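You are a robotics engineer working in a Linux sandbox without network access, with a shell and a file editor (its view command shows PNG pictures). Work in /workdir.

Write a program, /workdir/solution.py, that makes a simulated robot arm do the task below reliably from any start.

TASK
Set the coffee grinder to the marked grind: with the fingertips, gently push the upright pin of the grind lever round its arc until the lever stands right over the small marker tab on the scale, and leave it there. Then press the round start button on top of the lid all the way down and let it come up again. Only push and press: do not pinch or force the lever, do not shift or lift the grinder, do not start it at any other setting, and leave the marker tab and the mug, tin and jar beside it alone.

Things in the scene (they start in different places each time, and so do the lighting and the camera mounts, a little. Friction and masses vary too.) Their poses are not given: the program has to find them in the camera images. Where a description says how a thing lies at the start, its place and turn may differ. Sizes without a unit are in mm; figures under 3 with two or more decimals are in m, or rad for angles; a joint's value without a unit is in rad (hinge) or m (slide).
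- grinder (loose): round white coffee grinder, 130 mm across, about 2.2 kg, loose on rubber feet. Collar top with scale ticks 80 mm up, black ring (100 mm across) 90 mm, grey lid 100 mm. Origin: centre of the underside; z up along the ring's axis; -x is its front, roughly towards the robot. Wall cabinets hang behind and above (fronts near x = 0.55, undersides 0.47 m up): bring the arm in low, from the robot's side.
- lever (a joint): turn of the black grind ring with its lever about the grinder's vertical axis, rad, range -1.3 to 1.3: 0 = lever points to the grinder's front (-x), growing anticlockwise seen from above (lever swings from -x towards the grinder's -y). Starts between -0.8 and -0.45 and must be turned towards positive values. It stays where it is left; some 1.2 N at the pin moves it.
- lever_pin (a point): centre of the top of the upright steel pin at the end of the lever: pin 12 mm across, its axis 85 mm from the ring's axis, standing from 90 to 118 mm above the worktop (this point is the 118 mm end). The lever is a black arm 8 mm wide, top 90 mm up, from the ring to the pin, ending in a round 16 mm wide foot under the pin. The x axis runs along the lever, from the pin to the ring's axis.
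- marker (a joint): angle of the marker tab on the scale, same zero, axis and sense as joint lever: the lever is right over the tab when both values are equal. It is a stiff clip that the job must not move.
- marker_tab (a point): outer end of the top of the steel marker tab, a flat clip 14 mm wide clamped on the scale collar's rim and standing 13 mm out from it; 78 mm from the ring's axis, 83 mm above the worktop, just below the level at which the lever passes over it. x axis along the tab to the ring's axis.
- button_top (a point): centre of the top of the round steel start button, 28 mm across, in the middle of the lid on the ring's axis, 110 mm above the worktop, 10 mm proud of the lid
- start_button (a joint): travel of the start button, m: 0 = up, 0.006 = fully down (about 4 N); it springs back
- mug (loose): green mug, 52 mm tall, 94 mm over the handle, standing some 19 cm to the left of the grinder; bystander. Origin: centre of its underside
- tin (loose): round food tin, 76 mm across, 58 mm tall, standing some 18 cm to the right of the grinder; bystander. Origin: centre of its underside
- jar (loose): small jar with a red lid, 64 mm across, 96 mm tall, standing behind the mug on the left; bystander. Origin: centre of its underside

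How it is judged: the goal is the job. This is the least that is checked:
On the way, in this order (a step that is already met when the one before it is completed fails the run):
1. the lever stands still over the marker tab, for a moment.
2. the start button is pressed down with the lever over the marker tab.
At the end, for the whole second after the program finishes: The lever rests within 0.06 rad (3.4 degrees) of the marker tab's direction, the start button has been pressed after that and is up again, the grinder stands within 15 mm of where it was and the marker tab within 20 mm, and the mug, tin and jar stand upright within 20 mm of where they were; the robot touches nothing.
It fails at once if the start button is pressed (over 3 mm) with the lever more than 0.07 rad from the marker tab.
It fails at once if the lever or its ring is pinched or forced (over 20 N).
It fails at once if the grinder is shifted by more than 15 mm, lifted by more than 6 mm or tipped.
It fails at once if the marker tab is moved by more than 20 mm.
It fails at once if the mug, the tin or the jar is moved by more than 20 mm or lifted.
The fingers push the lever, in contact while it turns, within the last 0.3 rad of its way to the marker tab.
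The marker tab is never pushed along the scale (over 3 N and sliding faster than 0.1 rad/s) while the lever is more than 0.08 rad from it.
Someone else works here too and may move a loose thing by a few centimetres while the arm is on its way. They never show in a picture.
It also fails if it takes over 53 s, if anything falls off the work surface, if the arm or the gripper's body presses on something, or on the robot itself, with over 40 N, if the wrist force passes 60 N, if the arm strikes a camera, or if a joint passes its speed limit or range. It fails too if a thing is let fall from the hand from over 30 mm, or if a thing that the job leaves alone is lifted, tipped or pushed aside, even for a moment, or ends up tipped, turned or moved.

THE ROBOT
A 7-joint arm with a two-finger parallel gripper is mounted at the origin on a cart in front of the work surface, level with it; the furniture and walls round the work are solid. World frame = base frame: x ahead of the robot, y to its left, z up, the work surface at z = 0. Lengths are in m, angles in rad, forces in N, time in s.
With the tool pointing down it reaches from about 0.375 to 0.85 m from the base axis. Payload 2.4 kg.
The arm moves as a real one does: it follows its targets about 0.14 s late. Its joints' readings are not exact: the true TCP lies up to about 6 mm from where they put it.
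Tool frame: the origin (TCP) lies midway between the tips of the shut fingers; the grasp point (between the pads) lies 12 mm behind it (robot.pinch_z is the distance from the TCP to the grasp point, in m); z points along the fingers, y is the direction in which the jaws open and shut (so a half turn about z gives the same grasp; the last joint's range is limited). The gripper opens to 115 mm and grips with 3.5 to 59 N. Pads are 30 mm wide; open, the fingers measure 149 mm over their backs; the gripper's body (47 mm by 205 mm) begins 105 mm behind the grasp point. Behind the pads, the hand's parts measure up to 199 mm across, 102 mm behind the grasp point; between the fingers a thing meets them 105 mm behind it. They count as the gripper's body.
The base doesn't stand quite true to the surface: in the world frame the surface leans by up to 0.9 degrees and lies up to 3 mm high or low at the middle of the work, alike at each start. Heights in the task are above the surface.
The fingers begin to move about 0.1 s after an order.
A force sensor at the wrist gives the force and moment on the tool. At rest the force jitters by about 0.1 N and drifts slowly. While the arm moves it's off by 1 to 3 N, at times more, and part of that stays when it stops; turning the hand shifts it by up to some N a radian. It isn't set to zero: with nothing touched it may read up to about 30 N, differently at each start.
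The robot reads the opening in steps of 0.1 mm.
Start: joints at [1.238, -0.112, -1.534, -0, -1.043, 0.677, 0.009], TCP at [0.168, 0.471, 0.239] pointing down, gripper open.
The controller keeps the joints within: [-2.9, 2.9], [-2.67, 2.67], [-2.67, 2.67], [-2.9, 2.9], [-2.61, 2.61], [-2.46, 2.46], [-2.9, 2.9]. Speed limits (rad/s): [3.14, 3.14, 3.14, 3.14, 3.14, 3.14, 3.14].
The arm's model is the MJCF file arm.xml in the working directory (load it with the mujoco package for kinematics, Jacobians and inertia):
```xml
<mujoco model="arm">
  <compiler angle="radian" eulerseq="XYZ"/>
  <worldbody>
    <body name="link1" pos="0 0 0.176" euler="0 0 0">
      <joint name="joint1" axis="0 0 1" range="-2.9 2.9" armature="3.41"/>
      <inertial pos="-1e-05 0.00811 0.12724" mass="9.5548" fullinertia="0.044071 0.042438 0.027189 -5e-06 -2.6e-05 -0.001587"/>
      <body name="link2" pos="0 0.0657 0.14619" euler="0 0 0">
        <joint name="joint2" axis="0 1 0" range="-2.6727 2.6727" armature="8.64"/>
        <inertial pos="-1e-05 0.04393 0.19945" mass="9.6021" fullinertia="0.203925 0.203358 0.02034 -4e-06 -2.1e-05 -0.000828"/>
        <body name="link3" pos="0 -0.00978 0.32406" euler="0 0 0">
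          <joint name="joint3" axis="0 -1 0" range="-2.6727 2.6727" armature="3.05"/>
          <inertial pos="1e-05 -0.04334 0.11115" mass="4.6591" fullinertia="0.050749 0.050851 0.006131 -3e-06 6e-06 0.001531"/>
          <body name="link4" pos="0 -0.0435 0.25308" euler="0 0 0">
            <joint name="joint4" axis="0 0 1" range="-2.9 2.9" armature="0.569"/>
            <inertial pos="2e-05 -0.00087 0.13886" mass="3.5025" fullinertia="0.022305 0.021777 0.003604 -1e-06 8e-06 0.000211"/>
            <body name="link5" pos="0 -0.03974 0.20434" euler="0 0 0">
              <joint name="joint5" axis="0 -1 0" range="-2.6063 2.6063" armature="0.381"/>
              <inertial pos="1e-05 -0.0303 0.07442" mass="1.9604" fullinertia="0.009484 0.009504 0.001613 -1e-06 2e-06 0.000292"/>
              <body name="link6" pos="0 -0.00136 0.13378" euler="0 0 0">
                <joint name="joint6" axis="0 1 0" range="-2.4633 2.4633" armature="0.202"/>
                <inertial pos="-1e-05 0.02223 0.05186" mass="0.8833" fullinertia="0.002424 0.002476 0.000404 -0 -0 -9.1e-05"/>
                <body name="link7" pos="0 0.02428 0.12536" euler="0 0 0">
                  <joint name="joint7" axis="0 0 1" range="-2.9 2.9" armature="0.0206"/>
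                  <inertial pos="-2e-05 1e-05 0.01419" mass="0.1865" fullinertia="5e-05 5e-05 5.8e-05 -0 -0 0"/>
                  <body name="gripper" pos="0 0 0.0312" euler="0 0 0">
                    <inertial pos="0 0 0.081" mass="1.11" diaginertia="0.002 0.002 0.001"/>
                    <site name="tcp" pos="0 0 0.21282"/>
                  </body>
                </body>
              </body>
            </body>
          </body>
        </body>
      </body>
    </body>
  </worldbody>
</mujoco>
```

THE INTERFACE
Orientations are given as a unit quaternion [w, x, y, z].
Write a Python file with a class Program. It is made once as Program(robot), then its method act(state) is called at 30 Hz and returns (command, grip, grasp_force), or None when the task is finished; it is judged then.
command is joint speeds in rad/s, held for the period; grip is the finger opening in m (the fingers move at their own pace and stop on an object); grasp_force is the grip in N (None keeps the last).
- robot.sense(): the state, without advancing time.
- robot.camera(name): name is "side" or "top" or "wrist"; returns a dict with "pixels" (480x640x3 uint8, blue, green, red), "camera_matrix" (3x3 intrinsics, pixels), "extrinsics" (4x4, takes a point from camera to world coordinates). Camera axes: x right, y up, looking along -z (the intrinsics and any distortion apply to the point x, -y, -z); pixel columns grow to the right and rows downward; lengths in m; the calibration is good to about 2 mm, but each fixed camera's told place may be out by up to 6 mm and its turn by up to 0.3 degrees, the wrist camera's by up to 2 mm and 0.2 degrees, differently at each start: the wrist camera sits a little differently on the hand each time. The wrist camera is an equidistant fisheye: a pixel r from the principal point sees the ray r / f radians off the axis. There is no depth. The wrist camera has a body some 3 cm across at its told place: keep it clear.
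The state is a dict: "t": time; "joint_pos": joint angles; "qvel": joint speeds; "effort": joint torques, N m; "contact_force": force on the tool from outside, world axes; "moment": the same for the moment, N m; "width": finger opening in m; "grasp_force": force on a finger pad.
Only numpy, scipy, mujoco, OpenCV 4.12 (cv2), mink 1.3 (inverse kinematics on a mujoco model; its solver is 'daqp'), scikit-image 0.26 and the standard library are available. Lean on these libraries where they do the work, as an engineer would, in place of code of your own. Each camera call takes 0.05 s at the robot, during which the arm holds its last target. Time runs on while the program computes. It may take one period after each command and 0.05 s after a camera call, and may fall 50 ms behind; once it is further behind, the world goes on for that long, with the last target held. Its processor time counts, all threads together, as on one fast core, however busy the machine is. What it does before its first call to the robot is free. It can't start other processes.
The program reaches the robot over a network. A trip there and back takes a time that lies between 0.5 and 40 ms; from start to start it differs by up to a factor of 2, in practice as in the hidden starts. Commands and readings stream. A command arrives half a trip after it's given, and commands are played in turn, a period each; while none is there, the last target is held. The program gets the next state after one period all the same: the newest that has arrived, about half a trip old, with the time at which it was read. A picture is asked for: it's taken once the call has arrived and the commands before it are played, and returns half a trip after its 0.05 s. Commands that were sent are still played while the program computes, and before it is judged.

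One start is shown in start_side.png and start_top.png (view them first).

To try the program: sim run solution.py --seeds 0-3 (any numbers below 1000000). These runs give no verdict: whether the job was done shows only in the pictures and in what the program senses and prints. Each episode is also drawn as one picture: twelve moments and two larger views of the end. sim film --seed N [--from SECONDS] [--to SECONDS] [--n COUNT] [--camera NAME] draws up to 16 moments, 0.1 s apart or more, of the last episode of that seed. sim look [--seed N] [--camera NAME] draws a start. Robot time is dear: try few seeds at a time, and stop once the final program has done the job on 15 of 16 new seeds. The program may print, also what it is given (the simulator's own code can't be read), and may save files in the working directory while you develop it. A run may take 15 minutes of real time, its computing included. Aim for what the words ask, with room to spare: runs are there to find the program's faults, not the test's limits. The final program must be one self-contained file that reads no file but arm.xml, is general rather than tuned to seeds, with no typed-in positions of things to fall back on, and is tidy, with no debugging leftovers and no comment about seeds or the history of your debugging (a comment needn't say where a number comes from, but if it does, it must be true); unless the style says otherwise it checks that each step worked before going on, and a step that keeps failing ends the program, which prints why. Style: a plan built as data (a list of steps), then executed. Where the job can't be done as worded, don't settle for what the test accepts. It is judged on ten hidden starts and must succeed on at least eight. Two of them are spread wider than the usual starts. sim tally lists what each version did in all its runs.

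View /workdir/start_side.png

View /workdir/start_top.png

```bash
cd /workdir; ls -la; cat arm.xml | head -5; sim --help; sim run --help; sim look --help; sim film --help; nproc
```

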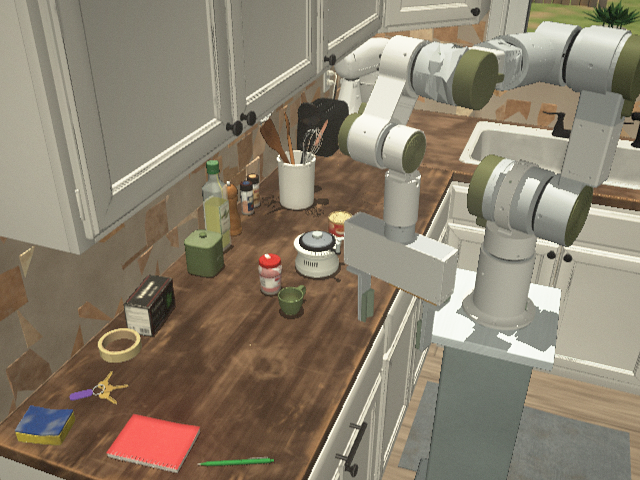

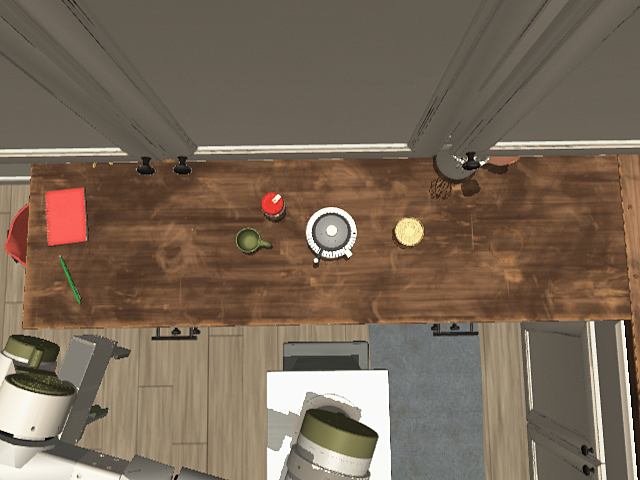

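```text
total 976
drwxr-xr-x  3 agent agent   4096 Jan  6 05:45 .
drwxr-xr-x 23 root  root    4096 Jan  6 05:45 ..
-rw-r--r--  1 agent agent   2429 Jan  1  1970 arm.xml
drwxr-xr-x  2 agent agent   4096 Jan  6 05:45 pics
-rw-r--r--  1 agent agent 531168 Jan  1  1970 start_side.png
-rw-r--r--  1 agent agent 448973 Jan  1  1970 start_top.png
<mujoco model="arm">
  <compiler angle="radian" eulerseq="XYZ"/>
  <worldbody>
    <body name="link1" pos="0 0 0.176" euler="0 0 0">
      <joint name="joint1" axis="0 0 1" range="-2.9 2.9" armature="3.41"/>
usage: sim [-h] {run,look,film,tally} ...

positional arguments:
  {run,look,film,tally}

options:
  -h, --help            show this help message and exit
usage: sim run [-h] [--seeds SEEDS] [--film] program

positional arguments:
  program

options:
  -h, --help     show this help message and exit
  --seeds SEEDS
  --film
usage: sim look [-h] [--seed SEED] [--camera CAMERA]

options:
  -h, --help       show this help message and exit
  --seed SEED
  --camera CAMERA
usage: sim film [-h] [--seed SEED] [--from START] [--to STOP] [--n N]
                [--camera CAMERA]

options:
  -h, --help       show this help message and exit
  --seed SEED
  --from START
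  --to STOP
  --n N
  --camera CAMERA
4
```

```bash
cd /workdir; mkdir -p d; cat > probe.py <<'E'
import numpy as np, pickle, time, os
class Program:
    def __init__(s, robot):
        s.r=robot
        print([a for a in dir(robot) if not a.startswith('_')], robot.pinch_z)
    def act(s, st):
        print(st)
        d={n:s.r.camera(n) for n in ('side','top','wrist')}
        d['st']=st
        for n in ('side','top','wrist'): print(n,{k:v for k,v in d[n].items() if k!='pixels'})
        pickle.dump(d,open('d/p_%d.pkl'%len(os.listdir('d')),'wb'))
        return None
E
sim run probe.py --seeds 0-3; ls d pics; sim look --seed 0 --camera wrist
```

```text
seed 0: ran (1.47 s)
  peaks (forces smoothed over 0.04 s; joint_speed as a share of its limit): {'wrist_N': 1.17, 'joint_speed': 0.01}
  printed:
    ['MotionError', 'camera', 'pinch_z', 'sense'] 0.0115
    {'t': 0.0, 'joint_pos': array([ 1.23771382e+00, -1.06550541e-01, -1.54423777e+00,  1.34515064e-03,
           -1.04527519e+00,  6.76706173e-01,  8.80445419e-03]), 'qvel': array([-4.09535569e-03,  1.93263488e-02, -2.78072496e-02,  3.07174540e-03,
           -1.04135448e-02,  6.02539792e-03,  9.87655023e-05]), 'effort': array([ 2.65390425e-01, -3.46220775e+01,  3.90296057e+01, -1.69334218e+00,
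            2.65743520e+00,  1.27879374e-01,  1.24562375e-02]), 'contact_force': array([ 2.51104332,  4.83196475, -8.09390682]), 'moment': array([ 0.20887846, -0.02678096,  0.04546032]), 'grasp_force': 0.0, 'width': 0.115304}
    side {'camera_matrix': array([[644.39200036,   0.        , 325.38349333],
           [  0.        , 644.39200036, 240.92716685],
           [  0.        ,   0.        ,   1.        ]]), 'extrinsics': array([[-0.93548176,  0.16184453, -0.31413409, -0.07421101],
           [-0.35252152, -0.48915829,  0.79777989,  1.39096401],
           [-0.02454498,  0.85704756,  0.51465233,  0.98108293],
           [ 0.        ,  0.        ,  0.        ,  1.        ]])}
    top {'camera_matrix': array([[521.86923899,   0.        , 321.3623006 ],
           [  0.        , 521.86923899, 241.00074267],
           [  0.        ,   0.        ,   1.        ]]), 'extrinsics': array([[ 2.69480518e-03,  9.92918063e-01, -1.18770616e-01,
             3.34067284e-01],
           [-9.99935343e-01,  1.36343336e-03, -1.12894366e-02,
             2.25606714e-02],
           [-1.10475497e-02,  1.18793359e-01,  9.92857537e-01,
             1.39858049e+00],
           [ 0.00000000e+00,  0.00000000e+00,  0.00000000e+00,
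             1.00000000e+00]])}
    wrist {'camera_matrix': array([[375.92448811,   0.        , 321.62366143],
           [  0.        , 375.92448811, 236.77170434],
           [  0.        ,   0.        ,   1.        ]]), 'extrinsics': array([[ 9.42445237e-01,  3.22926881e-01,  8.66902782e-02,
             1.88389756e-01],
           [-3.34360308e-01,  9.10526348e-01,  2.43197357e-01,
             5.38896407e-01],
           [-3.98818414e-04, -2.58185979e-01,  9.66095151e-01,
             4.21671072e-01],
           [ 0.00000000e+00,  0.00000000e+00,  0.00000000e+00,
             1.00000000e+00]])}
seed 1: ran (1.47 s)
  peaks (forces smoothed over 0.04 s; joint_speed as a share of its limit): {'wrist_N': 1.17, 'joint_speed': 0.01}
  printed:
    ['MotionError', 'camera', 'pinch_z', 'sense'] 0.0115
    {'t': 0.0, 'joint_pos': array([ 1.23771606e+00, -1.06548485e-01, -1.54424090e+00,  1.34291722e-03,
           -1.04527456e+00,  6.76712108e-01,  8.80001922e-03]), 'qvel': array([-0.00390377,  0.01981291, -0.02530762,  0.00420517, -0.01024908,
            0.00503091,  0.00047412]), 'effort': array([ 2.67202621e-01, -3.46085930e+01,  3.90360881e+01, -1.67729044e+00,
            2.66944699e+00,  1.33058352e-01,  1.22451071e-02]), 'contact_force': array([ 0.72114524, -4.60236082, -2.08701292]), 'moment': array([ 0.01178243, -0.0382393 ,  0.05934459]), 'grasp_force': 0.0, 'width': 0.115304}
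    side {'camera_matrix': array([[644.39200036,   0.        , 325.38349333],
           [  0.        , 644.39200036, 240.92716685],
           [  0.        ,   0.        ,   1.        ]]), 'extrinsics': array([[-0.94009956,  0.16446147, -0.2986055 , -0.05681139],
           [-0.34040042, -0.50027521,  0.7961484 ,  1.39565469],
           [-0.0184492 ,  0.8501042 ,  0.52629125,  1.00448513],
           [ 0.        ,  0.        ,  0.        ,  1.        ]])}
    top {'camera_matrix': array([[521.86923899,   0.        , 321.3623006 ],
           [  0.        , 521.86923899, 241.00074267],
           [  0.        ,   0.        ,   1.        ]]), 'extrinsics': array([[-0.01923774,  0.99535895, -0.0942893 ,  0.33387921],
           [-0.99978178, -0.01991938, -0.00629328,  0.01192888],
           [-0.00814226,  0.09414765,  0.99552495,  1.39395744],
           [ 0.        ,  0.        ,  0.        ,  1.        ]])}
    wrist {'camera_matrix': array([[375.92448811,   0.        , 321.62366143],
           [  0.        , 375.92448811, 236.77170434],
           [  0.        ,   0.        ,   1.        ]]), 'extrinsics': array([[ 9.42443731e-01,  3.22979180e-01,  8.65116322e-02,
             1.88420605e-01],
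           [-3.34364592e-01,  9.10633695e-01,  2.42789196e-01,
             5.38947454e-01],
           [-3.64552005e-04, -2.57741582e-01,  9.66213819e-01,
             4.21886468e-01],
           [ 0.00000000e+00,  0.00000000e+00,  0.00000000e+00,
             1.00000000e+00]])}
seed 2: ran (1.47 s)
  peaks (forces smoothed over 0.04 s; joint_speed as a share of its limit): {'wrist_N': 1.17, 'joint_speed': 0.01}
  printed:
    ['MotionError', 'camera', 'pinch_z', 'sense'] 0.0115
    {'t': 0.0, 'joint_pos': array([ 1.23771908e+00, -1.06548408e-01, -1.54423946e+00,  1.34494141e-03,
           -1.04527700e+00,  6.76713908e-01,  8.80151456e-03]), 'qvel': array([-1.96846940e-03,  2.03356536e-02, -2.59370343e-02,  2.11659318e-03,
           -1.04108203e-02,  4.36240061e-03,  6.91278515e-05]), 'effort': array([ 2.65147160e-01, -3.46209702e+01,  3.90159345e+01, -1.69348926e+00,
            2.66112941e+00,  1.28794546e-01, -2.12933809e-03]), 'contact_force': array([-0.1876929 , -1.75715042, -6.94488303]), 'moment': array([-0.02997401, -0.08929623,  0.02108372]), 'grasp_force': 0.0, 'width': 0.115304}
    side {'camera_matrix': array([[644.39200036,   0.        , 325.38349333],
           [  0.        , 644.39200036, 240.92716685],
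           [  0.        ,   0.        ,   1.        ]]), 'extrinsics': array([[-0.93411433,  0.15884313, -0.31968622, -0.05169371],
           [-0.355286  , -0.50067511,  0.78936449,  1.39066564],
           [-0.03467381,  0.85093672,  0.52412253,  0.99954734],
           [ 0.        ,  0.        ,  0.        ,  1.        ]])}
    top {'camera_matrix': array([[521.86923899,   0.        , 321.3623006 ],
           [  0.        , 521.86923899, 241.00074267],
           [  0.        ,   0.        ,   1.        ]]), 'extrinsics': array([[-0.02920606,  0.99288529, -0.11543746,  0.31992563],
           [-0.99938983, -0.03121859, -0.01566425,  0.00403285],
           [-0.0191566 ,  0.11490953,  0.99319123,  1.42261834],
           [ 0.        ,  0.        ,  0.        ,  1.        ]])}
    wrist {'camera_matrix': array([[375.92448811,   0.        , 321.62366143],
           [  0.        , 375.92448811, 236.77170434],
           [  0.        ,   0.        ,   1.        ]]), 'extrinsics': array([[ 9.42443731e-01,  3.22979180e-01,  8.65116322e-02,
             1.88425157e-01],
           [-3.34364592e-01,  9.10633695e-01,  2.42789196e-01,
             5.38947314e-01],
           [-3.64552005e-04, -2.57741582e-01,  9.66213819e-01,
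             4.21886792e-01],
           [ 0.00000000e+00,  0.00000000e+00,  0.00000000e+00,
             1.00000000e+00]])}
seed 3: ran (1.47 s)
  peaks (forces smoothed over 0.04 s; joint_speed as a share of its limit): {'wrist_N': 1.17, 'joint_speed': 0.01}
  printed:
    ['MotionError', 'camera', 'pinch_z', 'sense'] 0.0115
    {'t': 0.0, 'joint_pos': array([ 1.23771690e+00, -1.06548812e-01, -1.54424170e+00,  1.34468642e-03,
           -1.04527154e+00,  6.76710926e-01,  8.80222208e-03]), 'qvel': array([-0.00265236,  0.02059423, -0.02698075,  0.00242164, -0.01104557,
            0.00323924, -0.00010173]), 'effort': array([ 2.78837402e-01, -3.46152119e+01,  3.90229746e+01, -1.70580398e+00,
            2.66077884e+00,  1.36621265e-01,  1.50593716e-02]), 'contact_force': array([ 2.27947006, -0.0073509 ,  0.21641806]), 'moment': array([-0.0057455 , -0.03364364,  0.00764376]), 'grasp_force': 0.0, 'width': 0.115304}
    side {'camera_matrix': array([[644.39200036,   0.        , 325.38349333],
           [  0.        , 644.39200036, 240.92716685],
           [  0.        ,   0.        ,   1.        ]]), 'extrinsics': array([[-0.92226736,  0.21267047, -0.32279123, -0.07471437],
           [-0.38635253, -0.48028024,  0.78744055,  1.38825294],
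           [ 0.0124351 ,  0.85094193,  0.52511256,  0.99603183],
           [ 0.        ,  0.        ,  0.        ,  1.        ]])}
    top {'camera_matrix': array([[521.86923899,   0.        , 321.3623006 ],
           [  0.        , 521.86923899, 241.00074267],
           [  0.        ,   0.        ,   1.        ]]), 'extrinsics': array([[-0.01238954,  0.99472377, -0.10183869,  0.33521534],
           [-0.99978219, -0.01403404, -0.01544745,  0.00367163],
           [-0.01679516,  0.10162512,  0.99468098,  1.41764987],
           [ 0.        ,  0.        ,  0.        ,  1.        ]])}
    wrist {'camera_matrix': array([[375.92448811,   0.        , 321.62366143],
           [  0.        , 375.92448811, 236.77170434],
           [  0.        ,   0.        ,   1.        ]]), 'extrinsics': array([[ 9.42443731e-01,  3.22979180e-01,  8.65116322e-02,
             1.88421111e-01],
           [-3.34364592e-01,  9.10633695e-01,  2.42789196e-01,
             5.38947505e-01],
           [-3.64552005e-04, -2.57741582e-01,  9.66213819e-01,
             4.21886619e-01],
           [ 0.00000000e+00,  0.00000000e+00,  0.00000000e+00,
             1.00000000e+00]])}
4 run
d:
p_0.pkl
p_1.pkl
p_2.pkl
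p_3.pkl

pics:
picture: /workdir/pics/look_1.png
```

```bash
cd /workdir; cat > v.py <<'E'
import pickle,cv2,numpy as np,mujoco
m=mujoco.MjModel.from_xml_path('arm.xml');d=mujoco.MjData(m)
rows=[]
for i in range(4):
    p=pickle.load(open(f'd/p_{i}.pkl','rb'))
    a=cv2.resize(p['top']['pixels'][160:300,220:440],None,fx=4,fy=4,interpolation=cv2.INTER_CUBIC)
    rows.append(a)
    d.qpos[:]=p['st']['joint_pos'];mujoco.mj_forward(m,d)
    T=np.eye(4);T[:3,:3]=d.site_xmat[0].reshape(3,3);T[:3,3]=d.site_xpos[0]
    np.set_printoptions(precision=4,suppress=True)
    print(T if i==0 else '',np.linalg.inv(T)@p['wrist']['extrinsics'])
cv2.imwrite('a.png',np.vstack([np.hstack(rows[:2]),np.hstack(rows[2:])]))
E
python3 v.py
```

View /workdir/a.png

View /workdir/pics/look_1.png

```text
[[-0.335  -0.9422 -0.0072  0.1651]
 [-0.942   0.3351 -0.0167  0.4657]
 [ 0.0181  0.0012 -0.9998  0.23  ]
 [ 0.      0.      0.      1.    ]] [[-0.0008 -0.9707 -0.2402 -0.0733]
 [-1.      0.0005  0.001   0.0028]
 [-0.0008  0.2402 -0.9707 -0.1933]
 [ 0.      0.      0.      1.    ]]
 [[-0.0008 -0.9707 -0.2402 -0.0733]
 [-1.      0.0005  0.001   0.0028]
 [-0.0008  0.2402 -0.9707 -0.1933]
 [ 0.      0.      0.      1.    ]]
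 [[-0.0008 -0.9707 -0.2402 -0.0733]
 [-1.      0.0005  0.001   0.0028]
 [-0.0008  0.2402 -0.9707 -0.1933]
 [ 0.      0.      0.      1.    ]]
 [[-0.0008 -0.9706 -0.2407 -0.0733]
 [-1.      0.0006  0.001   0.0028]
 [-0.0008  0.2407 -0.9706 -0.193 ]
 [ 0.      0.      0.      1.    ]]
```

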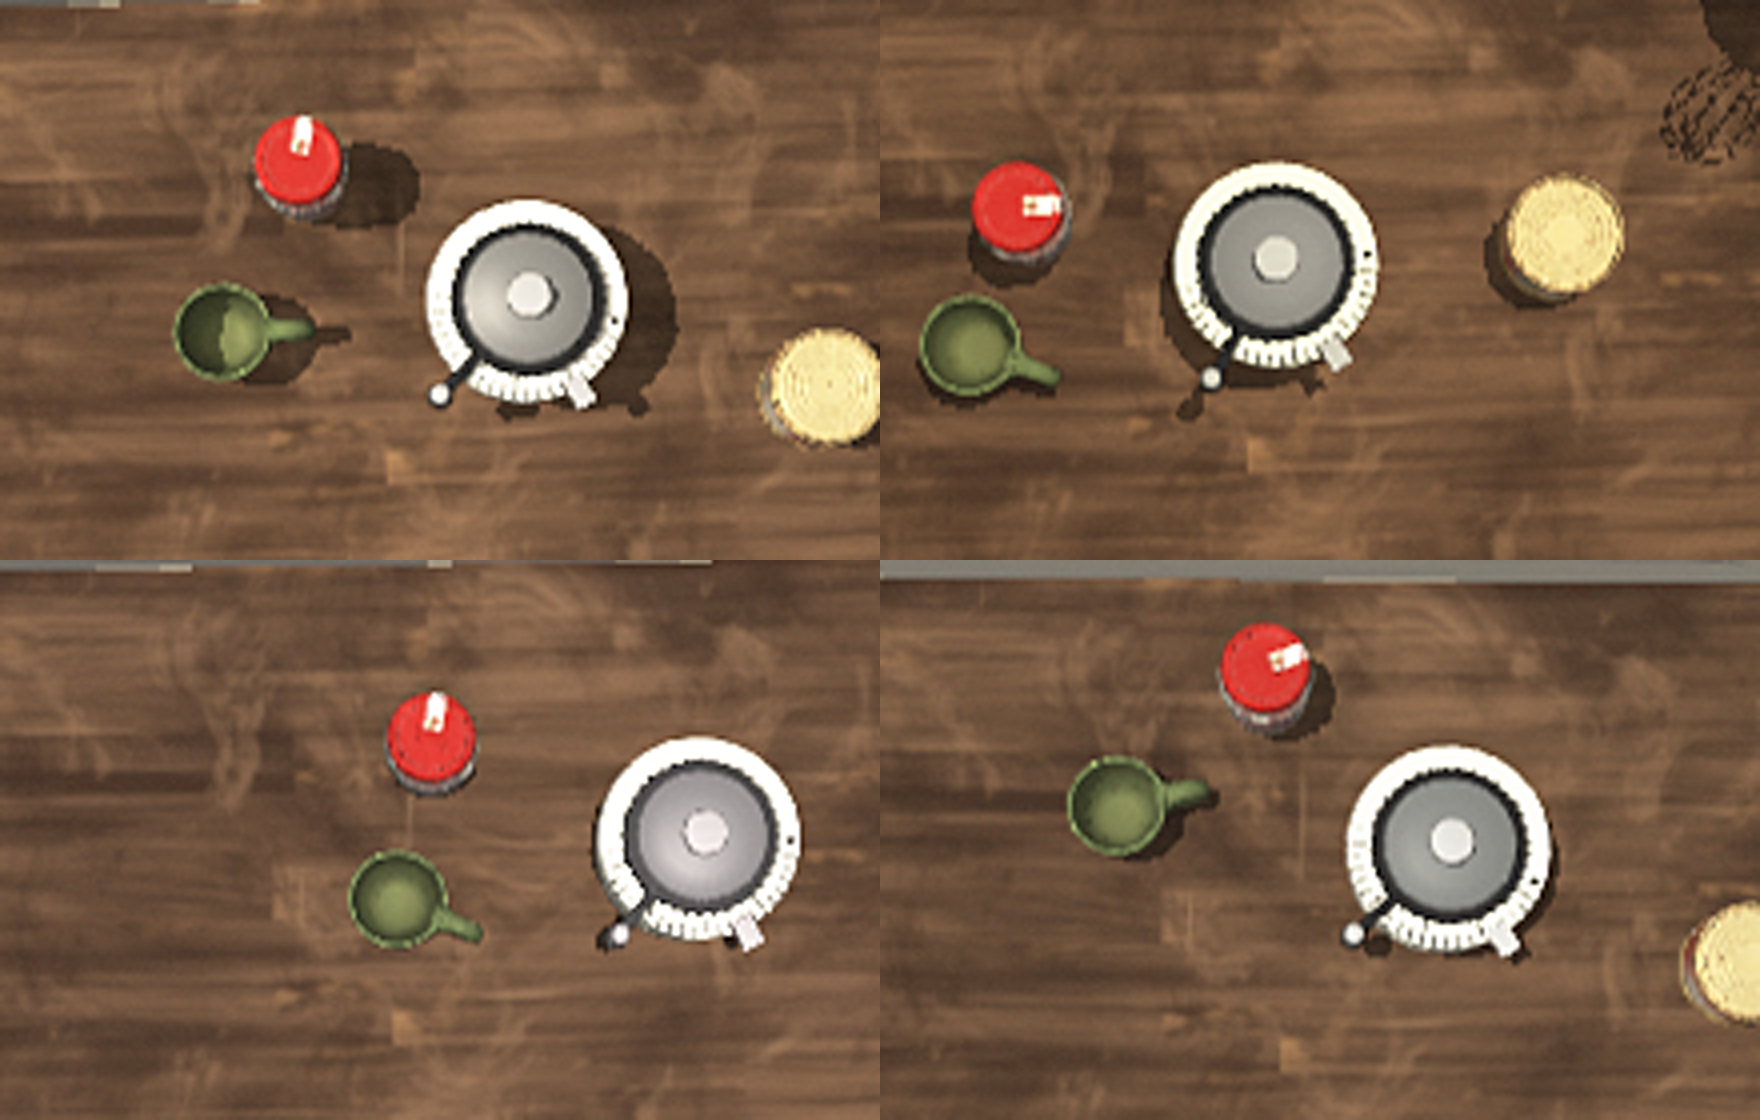

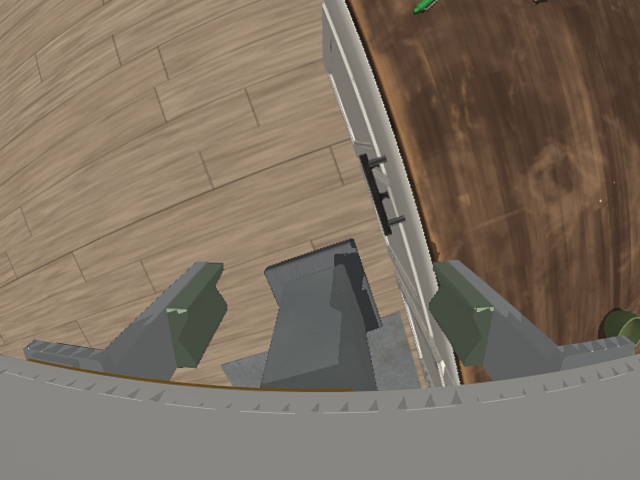

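```bash
cd /workdir; cat > probe2.py <<'E'
import numpy as np, pickle, os, cv2, mujoco, mink
from scipy.spatial.transform import Rotation as Rot, Slerp
DT=1/30
def project(shot, P):
    E,K=shot['extrinsics'],shot['camera_matrix']
    c=(P-E[:3,3])@E[:3,:3]*[1,-1,-1]
    if shot['fish']:
        r=np.maximum(np.hypot(c[...,0],c[...,1]),1e-9); s=np.arctan2(r,c[...,2])/r
    else: s=1/c[...,2]
    return c[...,:2]*s[...,None]*[K[0,0],K[1,1]]+K[:2,2]
def sample(shot,P,img):
    uv=project(shot,P).astype(np.float32)
    return cv2.remap(img,uv[...,0],uv[...,1],cv2.INTER_LINEAR)
def coarse(shot):
    s=0.002
    X,Y=np.meshgrid(np.arange(.25,.8,s),np.arange(-.4,.4,s),indexing='ij')
    P=np.dstack([X,Y,np.full_like(X,.085)])
    g=sample(shot,P,shot['pixels'].min(2).astype(np.float32))
    a=np.arange(-36,37)*s; r=np.hypot(a[:,None],a)
    t=np.select([r<.014,r<.044,r<.051,r<.065],[.8,.5,.1,1],.2).astype(np.float32)
    m=cv2.matchTemplate(g,t,cv2.TM_CCOEFF_NORMED); i,j=np.unravel_index(m.argmax(),m.shape)
    return P[i+36,j+36]*[1,1,0],m.max()
def hand(yaw,lean):
    return Rot.from_euler('z',yaw)*Rot.from_euler('y',np.pi-lean)
class Program:
    def __init__(s, robot):
        s.m=mujoco.MjModel.from_xml_path('arm.xml'); s.c=mink.Configuration(s.m)
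        s.ft=mink.FrameTask('tcp','site',1.,.3,lm_damping=0); s.pt=mink.PostureTask(s.m,cost=1e-3)
        s.r=robot; s.g=s.run(); s.grip=.115; s.log=[]; s.shots=[]
    def act(s,st):
        s.st=st
        v=next(s.g,None)
        if v is None:
            pickle.dump(dict(log=s.log,shots=s.shots),open('d/q_%d.pkl'%len([f for f in os.listdir('d') if f[0]=='q']),'wb')); return None
        s.log.append((st,s.q.copy()))
        return v,s.grip,10.
    def shot(s,n):
        d=s.r.camera(n); d['fish']=n=='wrist'; d['q']=s.st['joint_pos']; d['name']=n; s.shots.append(d); return d
    def fk(s,q):
        s.c.update(q); T=s.c.get_transform_frame_to_world('tcp','site'); return T.translation(),Rot.from_matrix(T.rotation().as_matrix())
    def ik(s,p,R,q,n=3):
        s.c.update(q); s.ft.set_target(mink.SE3.from_rotation_and_translation(mink.SO3.from_matrix(R.as_matrix()),p))
        for _ in range(n):
            s.pt.set_target(s.c.q)
            s.c.integrate_inplace(mink.solve_ik(s.c,[s.ft,s.pt],1.,'daqp',1e-6),1.)
        return s.c.q
    def move(s,p,R,T):
        p0,R0=s.fk(s.q); sl=Slerp([0,1],Rot.concatenate([R0,R])); n=int(T/DT)
        for i in range(1,n+1):
            u=i/n; u=u**3*(10-15*u+6*u*u)
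            q=s.ik(p0+(p-p0)*u,sl(min(u,1)),s.q); v=(q-s.q)/DT; s.q=q
            yield v
    def wait(s,T):
        for _ in range(int(T/DT)): yield np.zeros(7)
    def run(s):
        s.q=s.st['joint_pos'].copy()
        c,sc=coarse(s.shot('top')); print(c,sc)
        yield from s.wait(.5)
        yield from s.move(np.array([.36,.25,.25]),hand(.6,.2),2)
        for off,yaw in (((-.07,0,.19),0),((-.085,0,.15),0),((-.06,.06,.15),-.8),((-.06,-.06,.15),.8)):
            yield from s.move(c+off,hand(yaw,.35),2)
            yield from s.wait(.8); s.shot('wrist'); s.shot('side'); print(s.q.round(2))
            s.grip=.05
        s.grip=0
        yield from s.move(c+[0,0,.15],hand(0,.35),2)
        yield from s.wait(.8); s.shot('wrist'); s.shot('side'); print(s.q.round(2))
E
cat > t.py <<'E'
import pickle,numpy as np,probe2,mujoco
np.set_printoptions(precision=3,suppress=True)
for i in range(4):
    p=pickle.load(open(f'd/p_{i}.pkl','rb'));p['top']['fish']=False
    print(probe2.coarse(p['top']))
class R:
    def camera(s,n): return dict(p[n])
P=probe2.Program(R());P.st=p['st']
d=mujoco.MjData(P.m)
for k,v in enumerate(P.g):
    if k%20==0:
        d.qpos[:]=P.q;mujoco.mj_forward(P.m,d);print(P.q,abs(v).max().round(2),d.xpos[3],d.xpos[5],d.xpos[6])
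E
python3 t.py
```

```text
(array([ 0.49 , -0.052,  0.   ]), np.float32(0.83628124))
(array([0.498, 0.026, 0.   ]), np.float32(0.8492662))
(array([ 0.5  , -0.164,  0.   ]), np.float32(0.8390872))
(array([ 0.516, -0.064,  0.   ]), np.float32(0.83719605))
[ 0.516 -0.064  0.   ] 0.83719605
[ 1.238 -0.107 -1.544  0.001 -1.045  0.677  0.009] 0.0 [-0.064 -0.014  0.644] [0.163 0.387 0.705] [0.191 0.464 0.599]
[ 1.234 -0.112 -1.549  0.001 -1.047  0.674  0.01 ] 0.07 [-0.065 -0.016  0.644] [0.164 0.385 0.705] [0.192 0.461 0.599]
[ 1.046 -0.318 -1.708 -0.019 -1.104  0.585  0.05 ] 0.51 [-0.099 -0.06   0.63 ] [0.198 0.288 0.713] [0.242 0.356 0.607]
[ 0.687 -0.51  -1.836 -0.011 -1.141  0.493  0.03 ] 0.37 [-0.158 -0.057  0.605] [0.238 0.16  0.716] [0.304 0.211 0.612]
[ 0.616 -0.53  -1.85  -0.005 -1.141  0.479  0.021] 0.07 [-0.166 -0.049  0.602] [0.244 0.139 0.715] [0.314 0.186 0.612]
[ 0.335 -0.678 -1.991 -0.    -1.176  0.396 -0.04 ] 0.76 [-0.21  -0.014  0.575] [0.235 0.053 0.691] [0.312 0.078 0.585]
[-0.141 -0.703 -2.091  0.061 -1.124  0.298 -0.192] 0.42 [-0.2    0.085  0.569] [ 0.234 -0.061  0.65 ] [ 0.313 -0.066  0.542]
[-0.211 -0.683 -2.095  0.073 -1.103  0.285 -0.212] 0.0 [-0.188  0.098  0.573] [ 0.236 -0.078  0.643] [ 0.315 -0.088  0.535]
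[-0.21 -0.68 -2.09  0.07 -1.1   0.28 -0.21]
[-0.211 -0.683 -2.095  0.073 -1.103  0.285 -0.212] 0.0 [-0.188  0.098  0.573] [ 0.236 -0.078  0.643] [ 0.315 -0.088  0.535]
[-0.214 -0.696 -2.122  0.074 -1.104  0.27  -0.216] 0.08 [-0.191  0.099  0.571] [ 0.234 -0.079  0.634] [ 0.311 -0.088  0.525]
[-0.221 -0.723 -2.181  0.077 -1.106  0.236 -0.226] 0.07 [-0.197  0.102  0.565] [ 0.229 -0.079  0.613] [ 0.302 -0.088  0.502]
[-0.223 -0.73  -2.198  0.078 -1.106  0.226 -0.229] 0.0 [-0.198  0.102  0.564] [ 0.227 -0.08   0.608] [ 0.299 -0.088  0.495]
[-0.223 -0.73  -2.198  0.078 -1.106  0.226 -0.229] 0.0 [-0.198  0.102  0.564] [ 0.227 -0.08   0.608] [ 0.299 -0.088  0.495]
[-0.22 -0.73 -2.2   0.08 -1.11  0.23 -0.23]
[-0.104 -0.727 -2.199 -0.01  -1.101  0.219  0.028] 1.01 [-0.209  0.078  0.564] [ 0.236 -0.052  0.61 ] [ 0.307 -0.062  0.497]
[ 0.245 -0.586 -2.132 -0.263 -1.057  0.306  0.86 ] 1.05 [-0.188  0.011  0.592] [0.276 0.042 0.614] [0.35  0.028 0.503]
[ 0.337 -0.476 -2.065 -0.321 -1.032  0.377  1.166] 0.03 [-0.159  0.004  0.61 ] [0.3   0.078 0.614] [0.375 0.065 0.505]
[ 0.337 -0.475 -2.065 -0.321 -1.032  0.377  1.167] 0.0 [-0.158  0.004  0.61 ] [0.3   0.078 0.614] [0.376 0.065 0.505]
[ 0.34 -0.48 -2.06 -0.32 -1.03  0.38  1.17]
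[ 0.277 -0.537 -2.103 -0.286 -1.041  0.33   0.966] 1.09 [-0.175  0.009  0.601] [0.288 0.055 0.614] [0.362 0.041 0.504]
[-0.353 -0.595 -2.121  0.186 -1.048  0.27  -0.57 ] 2.56 [-0.151  0.115  0.591] [ 0.249 -0.12   0.604] [ 0.324 -0.126  0.492]
[-0.608 -0.32  -1.931  0.346 -1.005  0.469 -1.418] 0.27 [-0.052  0.104  0.63 ] [ 0.277 -0.223  0.598] [ 0.353 -0.231  0.489]
[-0.611 -0.313 -1.925  0.347 -1.004  0.474 -1.435] 0.0 [-0.05   0.103  0.631] [ 0.278 -0.225  0.598] [ 0.354 -0.233  0.489]
[-0.61 -0.31 -1.92  0.35 -1.    0.47 -1.43]
[-0.602 -0.323 -1.933  0.345 -1.003  0.464 -1.398] 0.27 [-0.053  0.104  0.63 ] [ 0.277 -0.221  0.598] [ 0.354 -0.229  0.489]
[-0.434 -0.427 -2.013  0.265 -0.985  0.338 -0.869] 1.17 [-0.098  0.107  0.617] [ 0.282 -0.159  0.6  ] [ 0.359 -0.165  0.491]
[-0.189 -0.446 -2.03   0.079 -0.955  0.261 -0.232] 0.45 [-0.127  0.081  0.615] [ 0.307 -0.086  0.605] [ 0.383 -0.093  0.495]
[-0.169 -0.442 -2.029  0.062 -0.952  0.259 -0.181] 0.0 [-0.127  0.078  0.615] [ 0.31  -0.08   0.606] [ 0.385 -0.088  0.495]
[-0.17 -0.44 -2.03  0.06 -0.95  0.26 -0.18]
```

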